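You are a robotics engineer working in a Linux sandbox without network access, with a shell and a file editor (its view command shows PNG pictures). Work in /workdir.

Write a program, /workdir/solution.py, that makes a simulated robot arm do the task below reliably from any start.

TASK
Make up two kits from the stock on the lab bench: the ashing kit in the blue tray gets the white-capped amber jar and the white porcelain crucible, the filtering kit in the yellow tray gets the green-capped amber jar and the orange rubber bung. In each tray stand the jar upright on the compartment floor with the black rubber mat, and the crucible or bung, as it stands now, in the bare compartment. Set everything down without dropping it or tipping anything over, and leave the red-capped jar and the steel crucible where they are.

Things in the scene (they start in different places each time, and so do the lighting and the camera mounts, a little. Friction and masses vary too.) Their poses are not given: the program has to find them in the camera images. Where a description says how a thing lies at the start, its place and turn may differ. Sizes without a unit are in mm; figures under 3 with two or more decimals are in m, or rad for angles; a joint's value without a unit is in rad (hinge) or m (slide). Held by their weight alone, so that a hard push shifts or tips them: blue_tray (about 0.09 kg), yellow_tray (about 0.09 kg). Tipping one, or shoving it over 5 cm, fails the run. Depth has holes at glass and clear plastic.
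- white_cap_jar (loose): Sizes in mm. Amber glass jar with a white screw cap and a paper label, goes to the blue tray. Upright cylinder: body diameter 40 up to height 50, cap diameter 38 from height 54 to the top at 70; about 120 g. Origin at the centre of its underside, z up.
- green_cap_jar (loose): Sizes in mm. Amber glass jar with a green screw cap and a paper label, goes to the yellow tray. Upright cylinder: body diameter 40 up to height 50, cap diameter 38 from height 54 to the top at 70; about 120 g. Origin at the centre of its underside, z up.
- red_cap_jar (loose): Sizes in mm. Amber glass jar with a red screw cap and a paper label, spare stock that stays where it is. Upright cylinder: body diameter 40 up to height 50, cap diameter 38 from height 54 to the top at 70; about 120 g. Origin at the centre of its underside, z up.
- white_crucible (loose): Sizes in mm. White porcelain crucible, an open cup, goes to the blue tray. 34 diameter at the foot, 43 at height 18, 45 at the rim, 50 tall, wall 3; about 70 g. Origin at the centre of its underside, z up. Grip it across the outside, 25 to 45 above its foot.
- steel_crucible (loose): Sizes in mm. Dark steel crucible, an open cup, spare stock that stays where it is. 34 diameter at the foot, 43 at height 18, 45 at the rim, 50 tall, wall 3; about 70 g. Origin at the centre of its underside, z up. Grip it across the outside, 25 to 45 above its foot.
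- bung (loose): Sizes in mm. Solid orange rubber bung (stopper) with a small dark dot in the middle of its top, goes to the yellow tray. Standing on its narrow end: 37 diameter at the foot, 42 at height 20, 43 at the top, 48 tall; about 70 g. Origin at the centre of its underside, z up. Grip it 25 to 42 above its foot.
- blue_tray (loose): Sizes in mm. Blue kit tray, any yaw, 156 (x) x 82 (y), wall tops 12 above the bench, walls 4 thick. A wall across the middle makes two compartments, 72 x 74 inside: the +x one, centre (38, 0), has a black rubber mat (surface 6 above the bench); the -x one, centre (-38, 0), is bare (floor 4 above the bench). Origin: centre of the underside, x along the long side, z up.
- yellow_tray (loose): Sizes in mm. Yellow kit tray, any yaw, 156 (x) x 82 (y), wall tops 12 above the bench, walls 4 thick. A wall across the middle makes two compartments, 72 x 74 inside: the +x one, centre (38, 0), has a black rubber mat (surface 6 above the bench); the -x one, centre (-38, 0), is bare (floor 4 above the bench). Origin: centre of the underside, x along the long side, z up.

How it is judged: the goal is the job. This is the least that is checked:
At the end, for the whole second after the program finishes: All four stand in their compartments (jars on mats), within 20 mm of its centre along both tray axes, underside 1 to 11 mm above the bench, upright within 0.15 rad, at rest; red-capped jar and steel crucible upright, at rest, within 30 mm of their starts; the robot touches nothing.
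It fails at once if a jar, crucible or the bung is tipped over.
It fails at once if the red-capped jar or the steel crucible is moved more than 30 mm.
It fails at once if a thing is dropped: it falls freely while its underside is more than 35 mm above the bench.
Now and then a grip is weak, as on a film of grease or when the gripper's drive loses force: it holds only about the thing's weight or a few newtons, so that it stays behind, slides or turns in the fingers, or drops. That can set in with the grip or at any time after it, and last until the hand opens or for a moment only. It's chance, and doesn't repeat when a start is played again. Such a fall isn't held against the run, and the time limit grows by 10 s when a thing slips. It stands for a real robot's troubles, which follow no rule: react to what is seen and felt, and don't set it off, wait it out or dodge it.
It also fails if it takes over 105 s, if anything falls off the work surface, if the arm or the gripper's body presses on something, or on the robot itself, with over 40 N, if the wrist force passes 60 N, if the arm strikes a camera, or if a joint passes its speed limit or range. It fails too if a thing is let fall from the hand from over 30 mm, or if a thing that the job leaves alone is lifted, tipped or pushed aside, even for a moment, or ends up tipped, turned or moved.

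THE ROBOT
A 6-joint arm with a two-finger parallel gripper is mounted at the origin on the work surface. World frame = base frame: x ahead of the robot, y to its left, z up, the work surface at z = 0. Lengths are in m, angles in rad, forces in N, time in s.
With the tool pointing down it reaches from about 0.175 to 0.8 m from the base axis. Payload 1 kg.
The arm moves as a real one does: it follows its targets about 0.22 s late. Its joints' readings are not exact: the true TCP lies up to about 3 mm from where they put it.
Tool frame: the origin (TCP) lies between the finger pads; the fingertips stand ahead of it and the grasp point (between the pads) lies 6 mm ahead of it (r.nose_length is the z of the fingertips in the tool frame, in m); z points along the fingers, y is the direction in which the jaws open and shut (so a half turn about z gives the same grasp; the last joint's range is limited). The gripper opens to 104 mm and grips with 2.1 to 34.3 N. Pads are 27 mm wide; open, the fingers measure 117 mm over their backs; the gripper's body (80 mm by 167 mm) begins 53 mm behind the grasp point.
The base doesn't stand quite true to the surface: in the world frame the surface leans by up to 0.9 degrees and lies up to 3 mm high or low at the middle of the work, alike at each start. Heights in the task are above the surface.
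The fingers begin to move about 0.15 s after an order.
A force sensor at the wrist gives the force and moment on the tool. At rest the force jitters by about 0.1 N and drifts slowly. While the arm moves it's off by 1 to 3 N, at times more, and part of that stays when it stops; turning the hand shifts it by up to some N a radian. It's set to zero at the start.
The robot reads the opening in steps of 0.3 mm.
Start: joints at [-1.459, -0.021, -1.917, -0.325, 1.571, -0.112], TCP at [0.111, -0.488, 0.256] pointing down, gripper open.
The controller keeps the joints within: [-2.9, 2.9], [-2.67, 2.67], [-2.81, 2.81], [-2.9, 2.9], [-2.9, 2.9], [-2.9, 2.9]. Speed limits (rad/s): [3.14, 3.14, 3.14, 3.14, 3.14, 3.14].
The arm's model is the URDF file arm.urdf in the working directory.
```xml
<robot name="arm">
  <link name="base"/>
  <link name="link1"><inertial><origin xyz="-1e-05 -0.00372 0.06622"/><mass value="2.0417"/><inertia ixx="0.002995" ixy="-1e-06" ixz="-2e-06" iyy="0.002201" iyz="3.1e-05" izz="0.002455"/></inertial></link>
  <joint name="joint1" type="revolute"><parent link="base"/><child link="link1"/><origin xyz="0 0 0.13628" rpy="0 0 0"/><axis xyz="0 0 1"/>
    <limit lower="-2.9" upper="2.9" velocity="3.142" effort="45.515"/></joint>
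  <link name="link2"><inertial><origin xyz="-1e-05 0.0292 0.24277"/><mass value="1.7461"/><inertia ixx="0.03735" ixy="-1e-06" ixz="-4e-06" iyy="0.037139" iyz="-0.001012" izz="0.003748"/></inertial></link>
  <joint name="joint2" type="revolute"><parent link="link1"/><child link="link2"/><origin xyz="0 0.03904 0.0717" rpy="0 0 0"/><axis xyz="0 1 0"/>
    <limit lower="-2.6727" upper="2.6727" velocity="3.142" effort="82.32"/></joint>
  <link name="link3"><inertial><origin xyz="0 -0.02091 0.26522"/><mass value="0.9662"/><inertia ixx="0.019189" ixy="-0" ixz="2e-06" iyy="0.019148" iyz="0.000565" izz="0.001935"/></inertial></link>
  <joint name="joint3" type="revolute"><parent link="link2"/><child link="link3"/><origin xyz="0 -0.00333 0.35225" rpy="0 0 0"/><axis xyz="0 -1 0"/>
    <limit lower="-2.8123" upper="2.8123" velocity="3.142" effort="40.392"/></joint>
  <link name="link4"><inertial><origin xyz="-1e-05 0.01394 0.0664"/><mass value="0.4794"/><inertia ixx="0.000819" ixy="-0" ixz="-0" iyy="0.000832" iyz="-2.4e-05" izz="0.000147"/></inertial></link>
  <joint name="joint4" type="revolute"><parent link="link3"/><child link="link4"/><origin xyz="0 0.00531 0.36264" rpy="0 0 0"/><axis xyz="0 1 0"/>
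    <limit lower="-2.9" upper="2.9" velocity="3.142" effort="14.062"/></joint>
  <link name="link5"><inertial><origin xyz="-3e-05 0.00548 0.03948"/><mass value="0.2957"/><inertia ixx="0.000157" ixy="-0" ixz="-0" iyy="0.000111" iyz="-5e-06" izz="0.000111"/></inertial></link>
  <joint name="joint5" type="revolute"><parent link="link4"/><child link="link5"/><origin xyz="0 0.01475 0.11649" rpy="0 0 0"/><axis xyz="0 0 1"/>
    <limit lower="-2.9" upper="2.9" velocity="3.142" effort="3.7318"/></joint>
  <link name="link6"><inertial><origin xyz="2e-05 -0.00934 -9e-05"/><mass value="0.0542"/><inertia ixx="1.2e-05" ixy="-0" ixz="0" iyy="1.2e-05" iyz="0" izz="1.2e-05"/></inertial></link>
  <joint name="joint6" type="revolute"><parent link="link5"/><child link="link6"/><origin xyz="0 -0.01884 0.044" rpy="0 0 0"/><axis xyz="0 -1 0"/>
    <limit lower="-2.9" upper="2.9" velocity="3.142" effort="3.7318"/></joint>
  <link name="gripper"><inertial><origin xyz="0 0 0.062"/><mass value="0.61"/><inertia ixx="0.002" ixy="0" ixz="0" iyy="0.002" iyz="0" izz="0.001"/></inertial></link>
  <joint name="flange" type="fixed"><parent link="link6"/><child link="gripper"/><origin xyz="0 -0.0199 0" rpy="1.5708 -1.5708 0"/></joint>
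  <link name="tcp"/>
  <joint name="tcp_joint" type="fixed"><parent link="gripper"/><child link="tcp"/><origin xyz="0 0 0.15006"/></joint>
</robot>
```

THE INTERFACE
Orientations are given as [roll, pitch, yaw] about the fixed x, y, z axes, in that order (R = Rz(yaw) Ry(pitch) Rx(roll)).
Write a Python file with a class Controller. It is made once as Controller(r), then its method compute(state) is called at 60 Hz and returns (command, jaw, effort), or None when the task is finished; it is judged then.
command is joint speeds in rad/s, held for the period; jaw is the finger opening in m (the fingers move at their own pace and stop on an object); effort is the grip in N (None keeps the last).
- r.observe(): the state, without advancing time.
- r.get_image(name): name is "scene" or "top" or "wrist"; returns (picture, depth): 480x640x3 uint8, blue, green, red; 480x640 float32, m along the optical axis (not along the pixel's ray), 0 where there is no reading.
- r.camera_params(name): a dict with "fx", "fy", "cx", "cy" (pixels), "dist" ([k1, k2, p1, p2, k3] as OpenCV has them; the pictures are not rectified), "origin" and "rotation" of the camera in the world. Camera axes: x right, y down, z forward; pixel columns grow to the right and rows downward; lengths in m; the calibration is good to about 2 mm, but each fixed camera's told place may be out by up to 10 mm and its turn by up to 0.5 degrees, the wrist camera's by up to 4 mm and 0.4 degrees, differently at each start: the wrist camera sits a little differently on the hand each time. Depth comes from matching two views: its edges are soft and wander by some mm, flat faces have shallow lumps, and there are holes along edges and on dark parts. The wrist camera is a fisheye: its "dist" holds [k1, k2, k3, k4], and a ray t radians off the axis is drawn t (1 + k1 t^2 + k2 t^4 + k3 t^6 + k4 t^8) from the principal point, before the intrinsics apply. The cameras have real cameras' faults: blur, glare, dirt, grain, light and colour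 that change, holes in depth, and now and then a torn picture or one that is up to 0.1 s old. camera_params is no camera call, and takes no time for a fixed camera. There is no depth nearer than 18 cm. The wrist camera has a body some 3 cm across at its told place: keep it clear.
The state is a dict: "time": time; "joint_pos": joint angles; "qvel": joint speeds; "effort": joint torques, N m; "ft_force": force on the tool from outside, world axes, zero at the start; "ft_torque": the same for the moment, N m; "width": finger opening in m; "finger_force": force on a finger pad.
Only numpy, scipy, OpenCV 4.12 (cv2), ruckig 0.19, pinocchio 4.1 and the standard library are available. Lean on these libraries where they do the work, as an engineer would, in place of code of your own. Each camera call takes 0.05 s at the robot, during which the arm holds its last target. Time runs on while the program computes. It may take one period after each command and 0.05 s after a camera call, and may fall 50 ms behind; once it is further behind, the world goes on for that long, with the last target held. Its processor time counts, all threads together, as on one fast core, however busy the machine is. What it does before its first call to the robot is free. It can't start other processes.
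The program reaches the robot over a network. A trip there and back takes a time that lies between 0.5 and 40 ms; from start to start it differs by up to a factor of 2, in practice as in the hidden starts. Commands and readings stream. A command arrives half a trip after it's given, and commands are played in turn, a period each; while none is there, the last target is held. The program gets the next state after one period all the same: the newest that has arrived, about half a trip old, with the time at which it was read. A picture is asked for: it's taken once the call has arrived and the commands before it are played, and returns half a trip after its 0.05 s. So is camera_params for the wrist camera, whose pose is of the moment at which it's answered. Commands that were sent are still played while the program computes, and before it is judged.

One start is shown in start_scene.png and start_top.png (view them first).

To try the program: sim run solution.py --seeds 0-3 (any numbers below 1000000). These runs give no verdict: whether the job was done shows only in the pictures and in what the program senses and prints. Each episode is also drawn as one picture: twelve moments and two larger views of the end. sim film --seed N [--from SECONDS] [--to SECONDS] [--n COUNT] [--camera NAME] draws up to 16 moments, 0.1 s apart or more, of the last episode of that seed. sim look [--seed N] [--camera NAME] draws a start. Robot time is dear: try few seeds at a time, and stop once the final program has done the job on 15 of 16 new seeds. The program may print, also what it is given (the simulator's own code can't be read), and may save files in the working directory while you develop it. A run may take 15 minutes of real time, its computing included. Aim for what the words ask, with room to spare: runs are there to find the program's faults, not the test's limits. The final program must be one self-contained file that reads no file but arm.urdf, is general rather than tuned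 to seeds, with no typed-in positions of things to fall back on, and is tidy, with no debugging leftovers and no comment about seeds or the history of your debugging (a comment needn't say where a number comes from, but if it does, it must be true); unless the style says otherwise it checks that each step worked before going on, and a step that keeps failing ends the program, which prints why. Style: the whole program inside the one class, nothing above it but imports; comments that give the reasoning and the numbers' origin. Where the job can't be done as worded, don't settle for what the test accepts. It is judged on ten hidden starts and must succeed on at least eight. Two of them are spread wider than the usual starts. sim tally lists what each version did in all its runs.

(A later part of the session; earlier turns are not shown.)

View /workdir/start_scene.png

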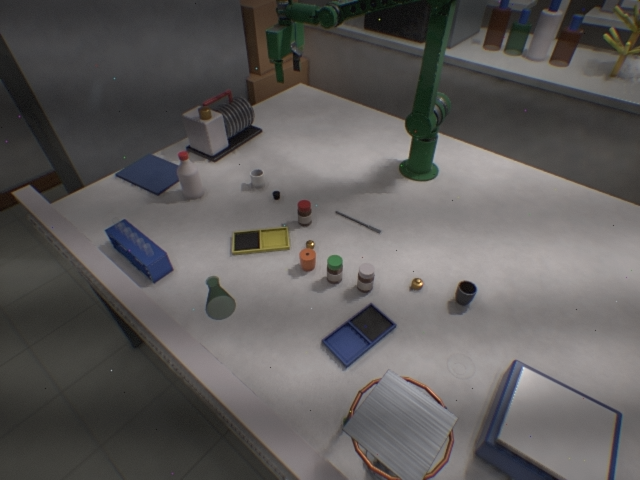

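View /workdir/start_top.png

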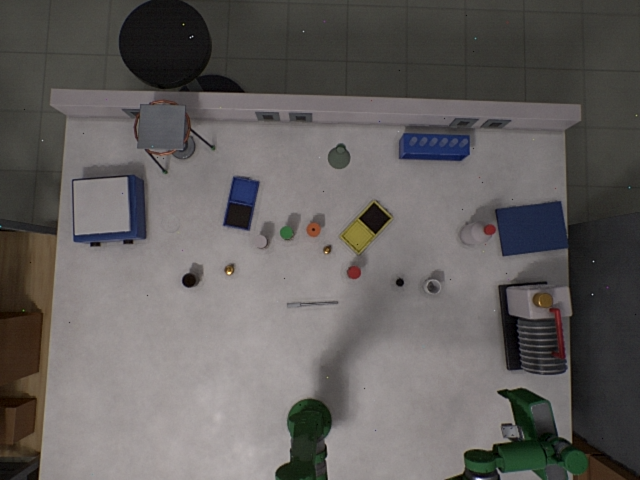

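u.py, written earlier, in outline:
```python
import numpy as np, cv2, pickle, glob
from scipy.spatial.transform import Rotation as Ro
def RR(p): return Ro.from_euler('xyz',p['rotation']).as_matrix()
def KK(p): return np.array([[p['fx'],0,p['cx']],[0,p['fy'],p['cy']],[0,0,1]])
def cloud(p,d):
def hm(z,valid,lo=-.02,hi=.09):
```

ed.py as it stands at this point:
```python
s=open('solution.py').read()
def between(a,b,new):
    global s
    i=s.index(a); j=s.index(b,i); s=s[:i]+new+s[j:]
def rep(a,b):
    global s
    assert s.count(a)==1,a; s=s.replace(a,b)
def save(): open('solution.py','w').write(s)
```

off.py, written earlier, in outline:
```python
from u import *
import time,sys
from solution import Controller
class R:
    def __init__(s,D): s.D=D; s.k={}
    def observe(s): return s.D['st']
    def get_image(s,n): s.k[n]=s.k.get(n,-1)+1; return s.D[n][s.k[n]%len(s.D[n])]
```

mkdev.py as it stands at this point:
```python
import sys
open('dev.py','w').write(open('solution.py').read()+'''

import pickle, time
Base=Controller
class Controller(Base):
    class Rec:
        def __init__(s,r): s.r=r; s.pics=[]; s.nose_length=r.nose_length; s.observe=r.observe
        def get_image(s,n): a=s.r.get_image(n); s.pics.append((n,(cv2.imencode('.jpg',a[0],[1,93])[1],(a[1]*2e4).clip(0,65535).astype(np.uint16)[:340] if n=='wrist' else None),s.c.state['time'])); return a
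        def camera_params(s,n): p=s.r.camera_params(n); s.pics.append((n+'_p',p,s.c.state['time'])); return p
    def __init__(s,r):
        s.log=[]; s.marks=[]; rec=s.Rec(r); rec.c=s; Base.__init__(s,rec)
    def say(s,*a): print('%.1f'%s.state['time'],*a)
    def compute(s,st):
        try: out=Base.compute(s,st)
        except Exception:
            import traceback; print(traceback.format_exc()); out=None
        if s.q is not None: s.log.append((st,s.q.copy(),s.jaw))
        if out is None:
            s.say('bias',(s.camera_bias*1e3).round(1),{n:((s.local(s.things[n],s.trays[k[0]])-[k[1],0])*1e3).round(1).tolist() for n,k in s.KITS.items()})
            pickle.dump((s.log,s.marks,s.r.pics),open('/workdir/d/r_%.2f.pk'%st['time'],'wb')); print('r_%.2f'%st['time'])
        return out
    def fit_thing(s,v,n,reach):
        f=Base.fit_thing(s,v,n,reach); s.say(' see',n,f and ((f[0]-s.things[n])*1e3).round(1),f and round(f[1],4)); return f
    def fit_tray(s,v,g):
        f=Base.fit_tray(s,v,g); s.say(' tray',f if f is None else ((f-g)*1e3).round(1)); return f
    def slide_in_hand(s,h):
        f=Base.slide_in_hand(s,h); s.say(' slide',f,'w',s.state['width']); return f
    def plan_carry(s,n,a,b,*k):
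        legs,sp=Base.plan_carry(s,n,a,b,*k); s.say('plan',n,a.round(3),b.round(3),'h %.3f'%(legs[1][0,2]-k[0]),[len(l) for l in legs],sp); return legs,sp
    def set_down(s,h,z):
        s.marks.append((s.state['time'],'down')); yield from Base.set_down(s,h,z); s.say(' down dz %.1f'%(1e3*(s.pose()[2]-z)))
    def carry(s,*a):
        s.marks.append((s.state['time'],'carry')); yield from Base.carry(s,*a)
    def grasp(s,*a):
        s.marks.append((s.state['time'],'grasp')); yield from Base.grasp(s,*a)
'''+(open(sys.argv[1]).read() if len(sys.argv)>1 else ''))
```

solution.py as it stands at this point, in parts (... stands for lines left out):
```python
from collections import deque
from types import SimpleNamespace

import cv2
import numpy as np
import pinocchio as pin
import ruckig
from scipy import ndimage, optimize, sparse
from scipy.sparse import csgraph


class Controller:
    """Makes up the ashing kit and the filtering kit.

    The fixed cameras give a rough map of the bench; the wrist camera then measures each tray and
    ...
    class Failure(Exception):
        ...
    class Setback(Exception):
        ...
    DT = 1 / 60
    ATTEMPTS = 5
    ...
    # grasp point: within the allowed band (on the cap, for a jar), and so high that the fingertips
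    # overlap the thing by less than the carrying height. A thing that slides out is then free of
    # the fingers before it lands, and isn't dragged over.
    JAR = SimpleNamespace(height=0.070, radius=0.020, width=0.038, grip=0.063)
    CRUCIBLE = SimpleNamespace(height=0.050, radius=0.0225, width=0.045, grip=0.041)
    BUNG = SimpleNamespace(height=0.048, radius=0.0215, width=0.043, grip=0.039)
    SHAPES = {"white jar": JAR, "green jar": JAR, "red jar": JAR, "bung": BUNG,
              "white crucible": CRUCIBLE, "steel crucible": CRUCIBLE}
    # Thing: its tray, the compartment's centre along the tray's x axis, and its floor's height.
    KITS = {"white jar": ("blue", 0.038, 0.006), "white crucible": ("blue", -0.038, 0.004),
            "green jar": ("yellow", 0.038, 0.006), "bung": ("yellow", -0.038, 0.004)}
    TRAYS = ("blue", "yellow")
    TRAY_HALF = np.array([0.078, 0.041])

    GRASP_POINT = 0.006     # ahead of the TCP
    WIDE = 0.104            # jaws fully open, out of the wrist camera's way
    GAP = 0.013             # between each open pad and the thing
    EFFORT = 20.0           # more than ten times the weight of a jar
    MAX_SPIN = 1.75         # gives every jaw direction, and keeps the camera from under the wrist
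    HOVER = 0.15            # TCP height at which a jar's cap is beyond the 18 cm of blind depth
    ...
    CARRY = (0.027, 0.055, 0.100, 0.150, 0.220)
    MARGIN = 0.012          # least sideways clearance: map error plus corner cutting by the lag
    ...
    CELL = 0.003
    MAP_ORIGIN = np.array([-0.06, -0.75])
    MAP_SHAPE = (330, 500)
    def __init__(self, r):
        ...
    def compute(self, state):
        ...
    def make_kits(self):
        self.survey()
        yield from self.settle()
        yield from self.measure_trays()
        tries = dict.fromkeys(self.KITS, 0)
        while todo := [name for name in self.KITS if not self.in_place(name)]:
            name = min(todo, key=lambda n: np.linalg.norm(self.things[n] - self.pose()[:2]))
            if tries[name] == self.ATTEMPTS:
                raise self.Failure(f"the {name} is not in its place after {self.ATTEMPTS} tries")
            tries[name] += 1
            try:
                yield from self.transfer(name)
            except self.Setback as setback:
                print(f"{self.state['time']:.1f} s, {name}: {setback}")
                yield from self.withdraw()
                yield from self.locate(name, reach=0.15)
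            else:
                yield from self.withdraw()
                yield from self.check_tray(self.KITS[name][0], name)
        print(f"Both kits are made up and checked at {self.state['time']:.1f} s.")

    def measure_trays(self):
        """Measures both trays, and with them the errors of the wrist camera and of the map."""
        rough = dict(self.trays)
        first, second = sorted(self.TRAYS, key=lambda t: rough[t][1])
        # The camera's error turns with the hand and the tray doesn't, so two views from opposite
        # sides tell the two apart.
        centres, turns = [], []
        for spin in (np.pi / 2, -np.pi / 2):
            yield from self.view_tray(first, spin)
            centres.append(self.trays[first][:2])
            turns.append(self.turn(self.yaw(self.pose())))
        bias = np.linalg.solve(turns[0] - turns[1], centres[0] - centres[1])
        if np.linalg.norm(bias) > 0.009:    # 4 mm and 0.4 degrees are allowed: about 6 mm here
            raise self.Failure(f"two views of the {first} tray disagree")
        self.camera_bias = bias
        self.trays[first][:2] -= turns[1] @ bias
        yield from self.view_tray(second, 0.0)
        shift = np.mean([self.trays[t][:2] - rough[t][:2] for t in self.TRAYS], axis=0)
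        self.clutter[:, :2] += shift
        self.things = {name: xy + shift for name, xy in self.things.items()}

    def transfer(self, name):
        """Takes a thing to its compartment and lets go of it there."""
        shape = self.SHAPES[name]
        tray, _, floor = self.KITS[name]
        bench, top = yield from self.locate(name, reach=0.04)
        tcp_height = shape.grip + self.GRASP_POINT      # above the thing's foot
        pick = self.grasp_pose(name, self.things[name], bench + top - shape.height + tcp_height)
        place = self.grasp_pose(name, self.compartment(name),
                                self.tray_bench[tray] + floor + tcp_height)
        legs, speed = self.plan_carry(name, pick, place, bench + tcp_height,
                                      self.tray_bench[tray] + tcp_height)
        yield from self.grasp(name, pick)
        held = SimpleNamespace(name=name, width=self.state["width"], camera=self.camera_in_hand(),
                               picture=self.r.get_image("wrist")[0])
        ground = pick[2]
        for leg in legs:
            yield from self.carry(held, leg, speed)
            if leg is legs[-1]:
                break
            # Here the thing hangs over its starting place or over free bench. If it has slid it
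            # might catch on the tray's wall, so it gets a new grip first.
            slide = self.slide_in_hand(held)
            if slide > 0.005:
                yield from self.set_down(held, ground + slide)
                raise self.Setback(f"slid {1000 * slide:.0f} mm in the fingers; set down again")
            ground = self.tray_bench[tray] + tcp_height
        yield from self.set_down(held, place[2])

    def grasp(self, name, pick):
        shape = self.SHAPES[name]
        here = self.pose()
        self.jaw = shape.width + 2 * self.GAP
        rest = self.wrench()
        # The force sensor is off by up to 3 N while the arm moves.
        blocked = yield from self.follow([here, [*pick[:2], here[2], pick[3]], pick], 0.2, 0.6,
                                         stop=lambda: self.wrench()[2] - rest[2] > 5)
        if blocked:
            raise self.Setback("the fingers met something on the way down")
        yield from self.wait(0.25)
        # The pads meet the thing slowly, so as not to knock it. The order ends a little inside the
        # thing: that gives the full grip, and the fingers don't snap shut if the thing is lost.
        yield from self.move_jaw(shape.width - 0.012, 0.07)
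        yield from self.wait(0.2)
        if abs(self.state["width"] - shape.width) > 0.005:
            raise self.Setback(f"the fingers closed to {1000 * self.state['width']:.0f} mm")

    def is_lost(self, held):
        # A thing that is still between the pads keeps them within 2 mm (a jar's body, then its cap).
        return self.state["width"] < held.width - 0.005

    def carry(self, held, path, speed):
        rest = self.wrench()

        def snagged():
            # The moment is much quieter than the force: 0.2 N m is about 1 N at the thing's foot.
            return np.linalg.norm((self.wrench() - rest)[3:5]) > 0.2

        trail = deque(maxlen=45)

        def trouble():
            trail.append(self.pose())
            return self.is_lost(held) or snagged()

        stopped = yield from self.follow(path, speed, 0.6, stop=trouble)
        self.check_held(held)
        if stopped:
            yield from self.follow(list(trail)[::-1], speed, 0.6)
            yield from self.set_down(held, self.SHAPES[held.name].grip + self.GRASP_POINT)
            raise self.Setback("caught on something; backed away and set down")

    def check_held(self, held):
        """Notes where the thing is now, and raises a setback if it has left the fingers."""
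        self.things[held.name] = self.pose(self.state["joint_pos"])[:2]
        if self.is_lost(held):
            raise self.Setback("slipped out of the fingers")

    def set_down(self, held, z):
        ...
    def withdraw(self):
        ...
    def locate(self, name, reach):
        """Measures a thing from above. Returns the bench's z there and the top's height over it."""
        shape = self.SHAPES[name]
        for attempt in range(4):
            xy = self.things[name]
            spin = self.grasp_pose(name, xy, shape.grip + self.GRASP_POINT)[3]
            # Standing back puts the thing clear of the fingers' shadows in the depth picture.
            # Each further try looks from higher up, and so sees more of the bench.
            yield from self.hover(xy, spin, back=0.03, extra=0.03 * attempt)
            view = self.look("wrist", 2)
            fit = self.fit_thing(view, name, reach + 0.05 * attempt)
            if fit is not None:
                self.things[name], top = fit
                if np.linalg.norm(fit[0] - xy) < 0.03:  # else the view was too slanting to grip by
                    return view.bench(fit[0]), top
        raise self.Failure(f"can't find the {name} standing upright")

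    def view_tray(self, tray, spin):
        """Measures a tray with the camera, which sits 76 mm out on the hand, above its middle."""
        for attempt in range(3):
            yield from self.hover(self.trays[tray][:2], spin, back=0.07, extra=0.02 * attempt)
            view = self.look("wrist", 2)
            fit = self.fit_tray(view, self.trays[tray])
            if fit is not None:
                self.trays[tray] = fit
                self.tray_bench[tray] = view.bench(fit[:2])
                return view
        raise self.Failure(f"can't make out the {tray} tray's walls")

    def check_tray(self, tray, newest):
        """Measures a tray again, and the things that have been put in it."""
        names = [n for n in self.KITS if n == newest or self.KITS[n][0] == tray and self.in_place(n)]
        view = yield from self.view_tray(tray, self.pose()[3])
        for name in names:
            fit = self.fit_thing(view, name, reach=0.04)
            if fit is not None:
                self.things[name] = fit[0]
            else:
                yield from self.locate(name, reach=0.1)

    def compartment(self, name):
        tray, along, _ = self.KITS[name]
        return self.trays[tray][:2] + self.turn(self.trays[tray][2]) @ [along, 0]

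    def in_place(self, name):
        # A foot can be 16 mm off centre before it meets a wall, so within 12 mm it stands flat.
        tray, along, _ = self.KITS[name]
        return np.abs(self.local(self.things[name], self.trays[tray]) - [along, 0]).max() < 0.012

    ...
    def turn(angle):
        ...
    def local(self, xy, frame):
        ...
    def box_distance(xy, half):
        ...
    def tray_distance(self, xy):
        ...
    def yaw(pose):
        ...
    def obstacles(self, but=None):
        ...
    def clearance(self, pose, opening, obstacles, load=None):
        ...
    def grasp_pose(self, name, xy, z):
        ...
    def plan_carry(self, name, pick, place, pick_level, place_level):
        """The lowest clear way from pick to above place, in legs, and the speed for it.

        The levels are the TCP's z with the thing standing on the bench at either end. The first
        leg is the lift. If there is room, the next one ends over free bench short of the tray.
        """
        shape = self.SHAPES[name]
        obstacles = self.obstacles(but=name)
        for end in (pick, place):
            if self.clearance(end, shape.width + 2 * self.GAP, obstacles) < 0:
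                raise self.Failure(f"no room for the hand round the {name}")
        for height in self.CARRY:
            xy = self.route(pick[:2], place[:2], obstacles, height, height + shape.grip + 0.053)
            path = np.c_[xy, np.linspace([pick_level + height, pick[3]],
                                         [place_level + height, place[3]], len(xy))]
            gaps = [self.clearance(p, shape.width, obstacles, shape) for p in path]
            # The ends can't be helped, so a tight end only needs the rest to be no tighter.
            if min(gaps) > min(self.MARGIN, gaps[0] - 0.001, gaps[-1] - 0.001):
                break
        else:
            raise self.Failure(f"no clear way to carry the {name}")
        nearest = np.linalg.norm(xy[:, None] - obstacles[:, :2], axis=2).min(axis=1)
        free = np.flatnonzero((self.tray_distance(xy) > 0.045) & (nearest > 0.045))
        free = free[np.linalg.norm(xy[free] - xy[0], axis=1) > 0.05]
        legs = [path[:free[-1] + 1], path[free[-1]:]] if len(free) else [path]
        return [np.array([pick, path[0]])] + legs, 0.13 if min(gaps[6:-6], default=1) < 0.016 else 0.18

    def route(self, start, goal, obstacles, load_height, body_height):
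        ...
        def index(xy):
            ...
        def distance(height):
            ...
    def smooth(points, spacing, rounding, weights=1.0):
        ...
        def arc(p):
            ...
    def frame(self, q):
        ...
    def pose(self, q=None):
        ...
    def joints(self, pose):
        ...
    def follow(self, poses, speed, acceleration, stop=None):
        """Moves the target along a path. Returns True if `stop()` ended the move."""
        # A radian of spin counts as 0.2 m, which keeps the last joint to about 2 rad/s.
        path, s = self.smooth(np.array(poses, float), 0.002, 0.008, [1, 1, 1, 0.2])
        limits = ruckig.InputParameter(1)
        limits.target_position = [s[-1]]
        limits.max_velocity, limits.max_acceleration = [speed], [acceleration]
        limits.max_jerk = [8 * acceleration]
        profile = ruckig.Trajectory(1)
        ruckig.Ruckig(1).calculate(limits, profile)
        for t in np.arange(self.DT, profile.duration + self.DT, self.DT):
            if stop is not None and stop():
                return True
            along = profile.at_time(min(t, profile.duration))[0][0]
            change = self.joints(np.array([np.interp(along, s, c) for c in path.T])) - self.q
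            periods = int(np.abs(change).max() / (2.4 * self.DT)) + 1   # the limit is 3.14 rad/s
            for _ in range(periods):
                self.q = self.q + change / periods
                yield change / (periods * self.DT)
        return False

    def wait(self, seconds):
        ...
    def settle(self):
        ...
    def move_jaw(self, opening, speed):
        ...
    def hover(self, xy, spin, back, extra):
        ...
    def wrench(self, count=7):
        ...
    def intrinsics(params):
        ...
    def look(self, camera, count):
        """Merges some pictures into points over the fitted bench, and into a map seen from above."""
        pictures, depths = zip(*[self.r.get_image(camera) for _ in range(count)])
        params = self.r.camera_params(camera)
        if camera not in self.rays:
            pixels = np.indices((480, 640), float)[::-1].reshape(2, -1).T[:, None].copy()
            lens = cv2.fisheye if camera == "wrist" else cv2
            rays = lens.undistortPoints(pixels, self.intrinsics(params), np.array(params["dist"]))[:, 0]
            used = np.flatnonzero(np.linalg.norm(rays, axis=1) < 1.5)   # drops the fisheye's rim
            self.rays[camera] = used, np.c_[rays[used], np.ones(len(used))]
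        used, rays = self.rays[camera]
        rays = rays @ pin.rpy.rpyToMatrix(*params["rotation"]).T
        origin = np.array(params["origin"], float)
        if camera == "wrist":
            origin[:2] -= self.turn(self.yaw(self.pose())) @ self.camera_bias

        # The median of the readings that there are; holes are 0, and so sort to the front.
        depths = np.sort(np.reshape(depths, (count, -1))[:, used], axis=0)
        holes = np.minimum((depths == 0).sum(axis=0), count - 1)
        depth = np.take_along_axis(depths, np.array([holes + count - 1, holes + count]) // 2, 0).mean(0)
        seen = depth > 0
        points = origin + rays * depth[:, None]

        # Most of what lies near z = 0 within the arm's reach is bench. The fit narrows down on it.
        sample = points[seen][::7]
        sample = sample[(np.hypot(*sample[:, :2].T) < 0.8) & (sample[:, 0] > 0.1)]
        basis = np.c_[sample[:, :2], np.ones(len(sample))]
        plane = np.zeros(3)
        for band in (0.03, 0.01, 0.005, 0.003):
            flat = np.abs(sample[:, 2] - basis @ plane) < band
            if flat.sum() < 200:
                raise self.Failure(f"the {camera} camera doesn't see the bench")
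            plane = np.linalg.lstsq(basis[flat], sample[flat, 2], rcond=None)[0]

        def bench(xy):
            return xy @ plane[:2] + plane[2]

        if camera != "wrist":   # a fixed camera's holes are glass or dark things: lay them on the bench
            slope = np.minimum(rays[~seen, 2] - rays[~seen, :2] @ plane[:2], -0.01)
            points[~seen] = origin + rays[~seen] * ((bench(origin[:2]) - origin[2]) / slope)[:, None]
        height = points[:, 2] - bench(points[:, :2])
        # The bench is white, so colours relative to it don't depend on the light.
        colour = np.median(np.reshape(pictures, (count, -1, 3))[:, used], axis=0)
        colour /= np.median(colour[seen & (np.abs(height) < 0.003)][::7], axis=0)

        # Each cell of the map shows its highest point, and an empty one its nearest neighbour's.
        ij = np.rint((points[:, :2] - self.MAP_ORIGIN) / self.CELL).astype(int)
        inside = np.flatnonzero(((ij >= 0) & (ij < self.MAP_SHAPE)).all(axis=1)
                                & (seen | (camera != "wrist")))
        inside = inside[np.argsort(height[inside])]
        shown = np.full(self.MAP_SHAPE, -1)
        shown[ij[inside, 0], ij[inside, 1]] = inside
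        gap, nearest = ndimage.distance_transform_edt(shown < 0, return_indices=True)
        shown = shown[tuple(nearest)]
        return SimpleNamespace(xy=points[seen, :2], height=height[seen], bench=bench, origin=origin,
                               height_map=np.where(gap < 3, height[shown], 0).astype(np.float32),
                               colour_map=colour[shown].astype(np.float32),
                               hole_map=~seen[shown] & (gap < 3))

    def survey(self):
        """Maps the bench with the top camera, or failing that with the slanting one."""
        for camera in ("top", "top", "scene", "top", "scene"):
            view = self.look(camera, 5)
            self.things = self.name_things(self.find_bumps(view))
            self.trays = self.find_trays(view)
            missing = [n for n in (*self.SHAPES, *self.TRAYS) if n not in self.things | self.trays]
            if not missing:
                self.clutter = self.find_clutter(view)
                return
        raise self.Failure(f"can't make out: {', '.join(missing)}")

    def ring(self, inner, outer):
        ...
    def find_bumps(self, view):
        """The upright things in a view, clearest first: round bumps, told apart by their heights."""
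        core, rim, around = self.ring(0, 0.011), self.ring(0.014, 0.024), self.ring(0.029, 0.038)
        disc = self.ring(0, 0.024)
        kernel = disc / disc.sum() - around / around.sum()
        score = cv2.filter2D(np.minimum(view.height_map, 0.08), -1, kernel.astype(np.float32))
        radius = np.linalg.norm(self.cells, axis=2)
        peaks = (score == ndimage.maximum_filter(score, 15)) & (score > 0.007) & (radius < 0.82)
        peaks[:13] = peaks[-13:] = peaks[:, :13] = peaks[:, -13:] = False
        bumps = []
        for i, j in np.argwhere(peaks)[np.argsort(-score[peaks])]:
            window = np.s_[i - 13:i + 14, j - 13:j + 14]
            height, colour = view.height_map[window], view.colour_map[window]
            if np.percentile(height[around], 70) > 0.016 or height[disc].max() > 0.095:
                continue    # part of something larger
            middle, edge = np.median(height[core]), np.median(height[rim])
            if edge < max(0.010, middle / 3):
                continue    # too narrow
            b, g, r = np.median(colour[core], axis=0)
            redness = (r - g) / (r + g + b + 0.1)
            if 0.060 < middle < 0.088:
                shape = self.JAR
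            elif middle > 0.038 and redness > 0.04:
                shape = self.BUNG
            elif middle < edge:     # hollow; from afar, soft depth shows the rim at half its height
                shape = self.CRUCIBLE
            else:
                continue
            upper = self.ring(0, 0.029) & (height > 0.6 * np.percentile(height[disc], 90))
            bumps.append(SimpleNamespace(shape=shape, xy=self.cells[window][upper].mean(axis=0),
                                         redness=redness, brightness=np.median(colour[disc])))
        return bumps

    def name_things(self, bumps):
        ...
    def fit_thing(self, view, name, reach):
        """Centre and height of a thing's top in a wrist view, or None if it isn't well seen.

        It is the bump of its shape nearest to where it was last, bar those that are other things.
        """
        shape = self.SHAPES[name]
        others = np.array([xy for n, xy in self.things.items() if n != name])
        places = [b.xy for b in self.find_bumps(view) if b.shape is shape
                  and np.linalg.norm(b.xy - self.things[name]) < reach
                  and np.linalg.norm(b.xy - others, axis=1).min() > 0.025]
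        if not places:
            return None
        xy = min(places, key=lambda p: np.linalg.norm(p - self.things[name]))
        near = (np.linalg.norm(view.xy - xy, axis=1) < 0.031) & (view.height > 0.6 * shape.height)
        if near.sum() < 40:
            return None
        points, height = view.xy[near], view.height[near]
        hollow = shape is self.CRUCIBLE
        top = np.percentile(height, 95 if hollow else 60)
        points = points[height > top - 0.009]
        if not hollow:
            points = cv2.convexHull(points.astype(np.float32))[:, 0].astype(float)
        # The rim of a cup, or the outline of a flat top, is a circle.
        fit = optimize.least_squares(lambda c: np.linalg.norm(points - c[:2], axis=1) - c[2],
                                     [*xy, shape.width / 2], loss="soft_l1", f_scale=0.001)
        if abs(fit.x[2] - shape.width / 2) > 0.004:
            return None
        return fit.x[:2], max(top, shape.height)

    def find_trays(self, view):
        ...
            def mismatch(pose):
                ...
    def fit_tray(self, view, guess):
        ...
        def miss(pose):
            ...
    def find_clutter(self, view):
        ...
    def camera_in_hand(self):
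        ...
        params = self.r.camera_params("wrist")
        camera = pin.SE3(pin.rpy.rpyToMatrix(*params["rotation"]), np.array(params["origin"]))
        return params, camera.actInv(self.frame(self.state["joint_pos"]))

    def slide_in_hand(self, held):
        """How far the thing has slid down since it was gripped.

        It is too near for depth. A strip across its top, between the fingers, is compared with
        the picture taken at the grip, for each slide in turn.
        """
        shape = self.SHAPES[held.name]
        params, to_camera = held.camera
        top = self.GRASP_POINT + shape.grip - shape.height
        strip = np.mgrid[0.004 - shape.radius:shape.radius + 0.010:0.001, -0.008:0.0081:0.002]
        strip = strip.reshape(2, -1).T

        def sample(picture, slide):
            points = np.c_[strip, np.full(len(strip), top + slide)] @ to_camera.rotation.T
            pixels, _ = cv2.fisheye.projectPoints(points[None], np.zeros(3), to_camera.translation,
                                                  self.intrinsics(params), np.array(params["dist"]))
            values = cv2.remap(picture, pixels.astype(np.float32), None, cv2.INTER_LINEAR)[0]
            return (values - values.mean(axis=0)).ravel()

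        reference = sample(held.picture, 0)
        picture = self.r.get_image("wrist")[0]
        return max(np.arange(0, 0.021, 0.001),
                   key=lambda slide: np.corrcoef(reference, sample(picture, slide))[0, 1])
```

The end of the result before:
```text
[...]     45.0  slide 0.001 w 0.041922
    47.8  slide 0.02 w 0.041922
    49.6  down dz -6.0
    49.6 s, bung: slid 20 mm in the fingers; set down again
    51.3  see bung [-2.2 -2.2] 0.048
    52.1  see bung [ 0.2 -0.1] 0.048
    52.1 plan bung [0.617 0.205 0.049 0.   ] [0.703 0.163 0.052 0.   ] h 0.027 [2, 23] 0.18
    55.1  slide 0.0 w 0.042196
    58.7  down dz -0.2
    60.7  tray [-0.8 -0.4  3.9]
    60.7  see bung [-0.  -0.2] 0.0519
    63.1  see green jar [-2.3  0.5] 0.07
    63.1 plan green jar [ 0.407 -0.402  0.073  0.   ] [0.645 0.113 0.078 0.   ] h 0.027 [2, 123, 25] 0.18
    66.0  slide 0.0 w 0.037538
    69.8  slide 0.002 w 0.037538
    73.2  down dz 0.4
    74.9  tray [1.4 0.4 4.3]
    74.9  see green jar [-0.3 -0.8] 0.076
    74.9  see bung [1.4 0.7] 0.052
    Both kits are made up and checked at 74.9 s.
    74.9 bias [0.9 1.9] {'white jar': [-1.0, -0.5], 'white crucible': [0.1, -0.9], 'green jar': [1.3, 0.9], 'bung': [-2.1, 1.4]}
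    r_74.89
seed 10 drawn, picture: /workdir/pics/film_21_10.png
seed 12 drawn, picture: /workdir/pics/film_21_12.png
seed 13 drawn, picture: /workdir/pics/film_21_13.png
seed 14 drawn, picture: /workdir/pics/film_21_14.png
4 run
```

```bash
cd /workdir; cat > v4.py <<'E'
from u import *
import sys
def load(n): return pickle.load(open(f'd/r_{n}.pk','rb'))
def pl(n,t0,t1):
    log,marks,pics=load(n); log=[l for l in log if t0<l[0]['time']<t1]
    t=np.array([l[0]['time'] for l in log]);g=lambda k:np.array([l[0][k] for l in log])
    from scipy.ndimage import median_filter as mf
    return plot(t,[('F',g('ft_force'),-3,5),('T',mf(g('ft_torque'),(7,1)),-.25,.25),('ff/w',np.c_[g('finger_force'),g('width')*1000-25],0,24)],[m for m in marks if t0<m[0]<t1],H=170)
def hand(n):
    log,marks,pics=load(n); o=[]
    for k,(nm,a,t) in enumerate(pics):
        if nm=='wrist':
            st=min(log,key=lambda l:abs(l[0]['time']-t))[0]
            if st['width']<.06:
                im=cv2.resize(cv2.imdecode(a[0],1)[235:325,290:375],None,fx=1.4,fy=1.4); cv2.putText(im,'%.1f'%t,(0,12),0,.45,(0,0,255)); o.append(im)
    return np.hstack((o+[o[0]*0]*16)[:16])
if __name__=='__main__':
  cv2.imwrite('m.png',np.vstack([pl('74.89',11,50),pl('73.36',11,50),pl('65.83',11,50)]))
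  cv2.imwrite('m2.png',np.vstack([hand(n) for n in ('74.89','73.36','65.83','58.54')]))
E
python3 v4.py
```

View /workdir/m.png

View /workdir/m2.png

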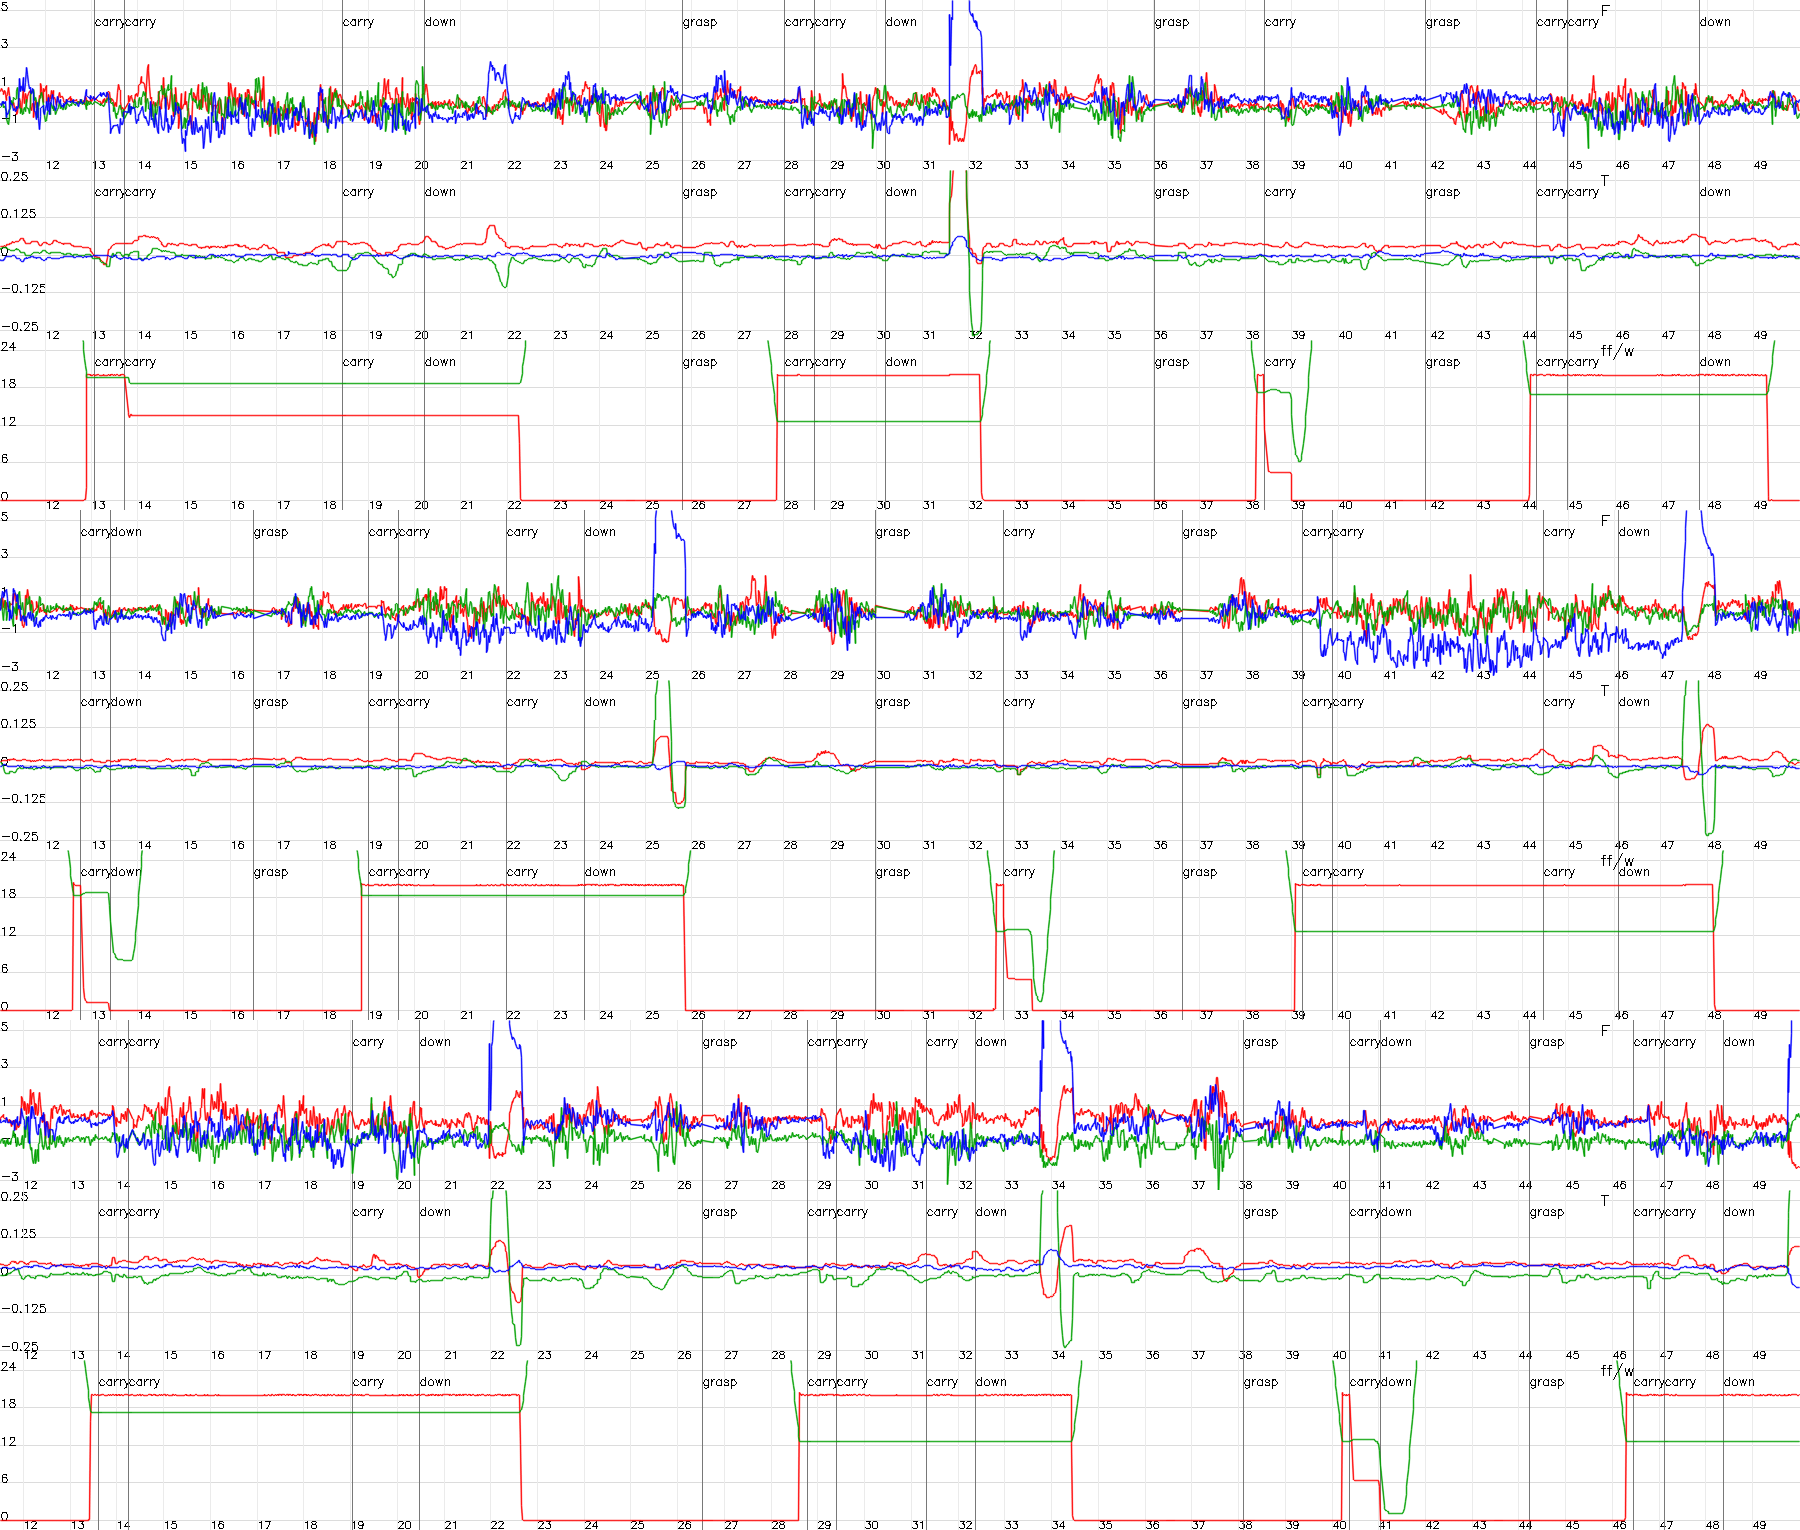

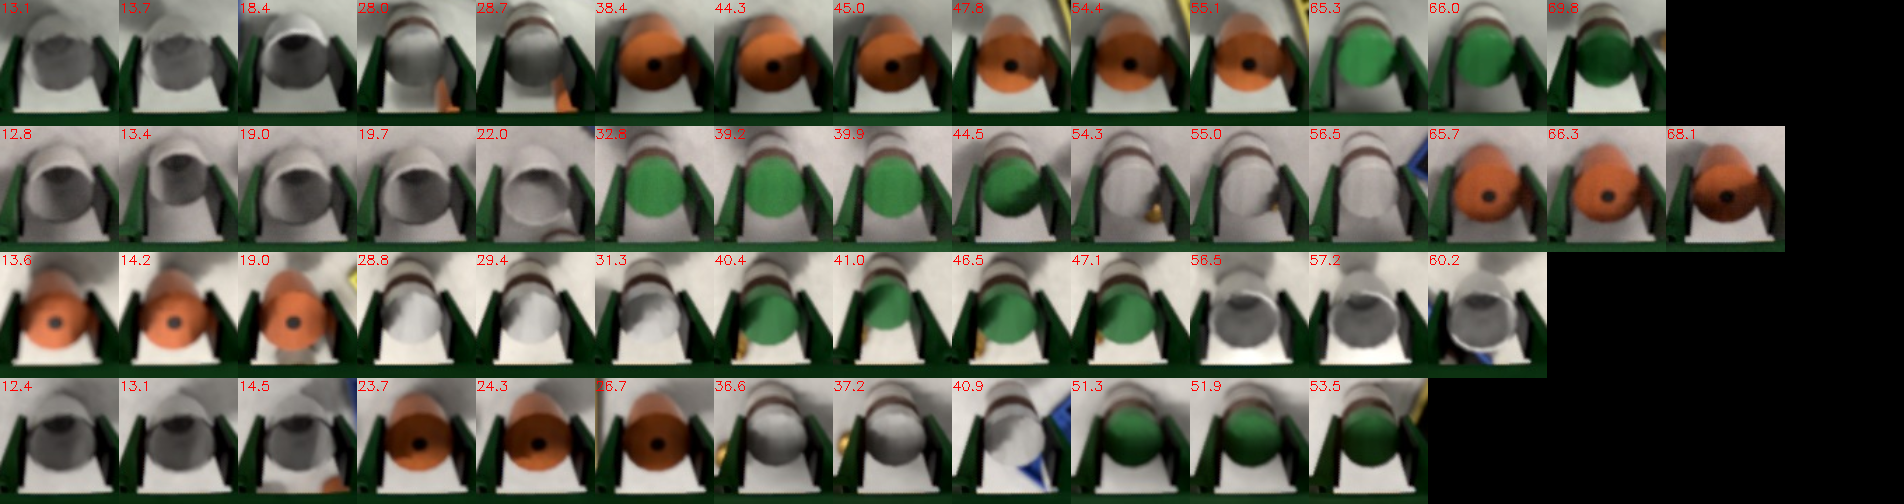

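```bash
cd /workdir; cat > ed3.py <<'E'
from ed import *
between("        legs, speed = self.plan_carry(","    def grasp(self",'''        legs, height, speed = self.plan_carry(name, pick, place, bench + tcp_height,
                                              self.tray_bench[tray] + tcp_height)
        yield from self.grasp(name, pick)
        held = SimpleNamespace(name=name, width=self.state["width"], camera=self.camera_in_hand(),
                               picture=self.r.get_image("wrist")[0])
        for leg in legs[:-1]:
            yield from self.carry(held, leg, height, speed)
            # Here the thing hangs over its starting place or over free bench. It gets a new grip
            # if it might fall on the tray's wall, or has slid half the 15 mm that it clears it by.
            slid = self.slide_in_hand(held) > 0.007
            if slid or self.is_weak():
                yield from self.set_down(held, leg[-1, 2] - height)
                raise self.Setback(("slid in the fingers" if slid else "weak grip") + "; set down")
        yield from self.carry(held, legs[-1], height, speed)
        yield from self.set_down(held, place[2])

''')
between("    def carry(self","    def check_held",'''    def is_weak(self):
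        return self.state["finger_force"] < 0.8 * self.EFFORT   # a sound grip is steady to 1 %

    def carry(self, held, path, height, speed):
        """Moves the thing along a path that ends `height` above the bench, watching the grip."""
        obstacles = self.obstacles(but=held.name)
        rest = self.wrench()
        trail = []

        def trouble():
            trail.append(self.pose())
            if self.is_lost(held):
                return "lost"
            # The moment is much quieter than the force: 0.15 N m is under 1 N at the thing's foot.
            if np.linalg.norm((self.wrench() - rest)[3:5]) > 0.15:
                return "caught on something"
            # With a weak grip the hand goes on only as far as the next place to set down.
            if self.is_weak() and self.is_free(trail[-1][None, :2], obstacles)[0]:
                return "weak grip"
            return None

        reason = yield from self.follow(path, speed, 0.6, stop=trouble)
        self.check_held(held)
        if reason == "caught on something":
            yield from self.follow([self.pose(), *trail[::-1]], speed, 0.6)
        if reason:
            yield from self.set_down(held, path[:, 2].max() - height)
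            raise self.Setback(f"{reason}; set down")

''')
rep('''Returns True if `stop()` ended the move."""''','''It ends early, with that value, if `stop()` gives one."""''')
rep('''            if stop is not None and stop():
                return True
''','''            if stop and (reason := stop()):
                return reason
''')
rep("                yield change / (periods * self.DT)\n        return False","                yield change / (periods * self.DT)\n        return None")
rep('''        nearest = np.linalg.norm(xy[:, None] - obstacles[:, :2], axis=2).min(axis=1)
        free = np.flatnonzero((self.tray_distance(xy) > 0.045) & (nearest > 0.045))
        free = free[np.linalg.norm(xy[free] - xy[0], axis=1) > 0.05]
''','''        free = np.flatnonzero(self.is_free(xy, obstacles) & (np.linalg.norm(xy - xy[0], axis=1) > 0.05))
''')
rep('''        return [np.array([pick, path[0]])] + legs, 0.13 if min(gaps[6:-6], default=1) < 0.016 else 0.18
''','''        # The lagging arm cuts corners by the square of the speed, so narrow ways are taken slowly.
        speed = 0.13 if min(gaps[6:-6], default=1) < 0.016 else 0.18
        return [np.array([pick, path[0]])] + legs, height, speed

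    def is_free(self, xy, obstacles):
        """For each point, whether there is bare bench for a thing and the opening fingers."""
        nearest, _ = spatial.KDTree(obstacles[:, :2], balanced_tree=False).query(xy)
        return (self.tray_distance(xy) > 0.04) & (nearest > 0.05)
''')
rep("in legs, and the speed for it.","in legs; and its height and speed.")
rep("optimize, sparse\n","optimize, sparse, spatial\n")
rep('''                yield from self.locate(name, reach=0.15)
''','''                yield from self.locate(name, reach=0.15)
                for tray, pose in self.trays.items():   # one that it came down on may have shifted
                    if self.box_distance(self.local(self.things[name], pose), self.TRAY_HALF) < 0.03:
                        yield from self.view_tray(tray, 0.0)
''')
rep('''            if fit is not None:
                self.things[name], top = fit
''','''            if fit is not None:
                self.things[name], top = fit
                self.refine_things(view)
''')
rep('''        self.things = {name: xy + shift for name, xy in self.things.items()}
''','''        self.things = {name: xy + shift for name, xy in self.things.items()}
        self.refine_things(view)
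''')
rep("        yield from self.view_tray(second, 0.0)","        view = yield from self.view_tray(second, 0.0)")
rep('''                yield from self.locate(name, reach=0.1)
''','''                yield from self.locate(name, reach=0.1)
        self.refine_things(view)

    def refine_things(self, view):
        """Corrects the map, which can be out by 10 mm, for the things that a wrist view shows well."""
        for name, xy in self.things.items():
            if np.linalg.norm(xy - view.origin[:2]) < 0.22 and not self.in_place(name):
                if fit := self.fit_thing(view, name, reach=0.02):
                    self.things[name] = fit[0]
''')
rep('''so within 12 mm it stands flat.
''','''so within 12 mm it stands flat.
        if name not in self.KITS:
            return False
''')
rep("[b.xy for b in self.find_bumps(view) if","[b.xy for b in view.bumps if")
rep("self.name_things(self.find_bumps(view))","self.name_things(view.bumps)")
between("        return SimpleNamespace(xy=points[seen","    def survey",'''        view = SimpleNamespace(xy=points[seen, :2], height=height[seen], bench=bench, origin=origin,
                               height_map=np.where(gap < 3, height[shown], 0).astype(np.float32),
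                               colour_map=colour[shown].astype(np.float32),
                               hole_map=~seen[shown] & (gap < 3))
        view.bumps = self.find_bumps(view)
        return view

''')
rep("if 0.060 < middle < 0.088","if 0.062 < middle < 0.088")
rep("elif middle > 0.038 and","elif 0.038 < middle < 0.062 and")
between("        It is too near for depth.","        shape = self.SHAPES[held.name]\n        params",'''        It is too near for depth. The edges in a strip across its top, between the fingers, are
        compared with those in the picture taken at the grip, for each slide in turn.
        """
''')
between("        strip = np.mgrid[0.004","        reference = sample",'''        x, y = np.mgrid[-shape.radius - 0.005:shape.radius + 0.012:0.001, -0.008:0.0081:0.002]

        def sample(picture, slide):
            points = np.c_[x.ravel(), y.ravel(), np.full(x.size, top + slide)] @ to_camera.rotation.T
            pixels, _ = cv2.fisheye.projectPoints(points[None], np.zeros(3), to_camera.translation,
                                                  self.intrinsics(params), np.array(params["dist"]))
            strip = cv2.remap(picture, pixels.reshape(*x.shape, 2).astype(np.float32), None,
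                              cv2.INTER_LINEAR)
            # Steps in the logarithm stay the same as the hand moves through light and shade.
            return np.abs(np.gradient(np.log(strip + 10.0), axis=0)).ravel()

''')
save()
E
python3 ed3.py; sed -i 's/legs,sp=/legs,hh,sp=/; s/return legs,sp/return legs,hh,sp/' off.py mkdev.py
cat > v5.py <<'E'
from v4 import *
from off import *
from types import SimpleNamespace as NS
import pinocchio as pin
names={'74.89':'ccjjbbbbbbbjjj'}
for f in sorted(glob.glob('d/r_*')):
    log,marks,pics=pickle.load(open(f,'rb')); c=Controller(R({'st':log[0][0]})); held=None; out=[]
    for k,(nm,a,t) in enumerate(pics):
        st=min(log,key=lambda l:abs(l[0]['time']-t))[0]
        if st['width']>.06: continue
        c.state=st
        if nm=='wrist_p':
            c.r.D['wrist_p']=a; n='white jar' if st['width']<.04 else 'bung' if st['width']<.0428 else 'white crucible'
            held=NS(name=n,camera=c.camera_in_hand(),picture=None); out.append('|'+n[-4:])
        elif nm=='wrist':
            im=cv2.imdecode(a[0],1)
            if held.picture is None: held.picture=im; continue
            c.r.D['wrist']=[(im,None)]; s0=c.slide_in_hand(held)
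            c.r.D['wrist']=[(np.roll(im,-6,0),None)]; out.append('%d(%d)'%(round(s0*1e3),round(1e3*c.slide_in_hand(held))))
    print(f,*out)
E
python3 v5.py
```

```text
d/r_58.54.pk |ible 0(11) 0(11) |bung 0(10) 0(11) | jar 0(11) 0(17) | jar 0(10) 0(10)
d/r_65.83.pk |bung 0(10) 0(10) | jar 0(16) 0(16) | jar 16(15) | jar 0(13) |ible 0(10) 1(13)
d/r_73.36.pk |ible 20(7) |ible 0(12) 1(13) | jar | jar 0(12) 1(11) | jar 0(16) 0(16) |bung 0(10) 0(10)
d/r_74.89.pk |ible 0(10) 2(14) | jar 0(16) |bung |bung 0(10) 0(10) |bung 0(11) | jar 0(16) 1(16)
```

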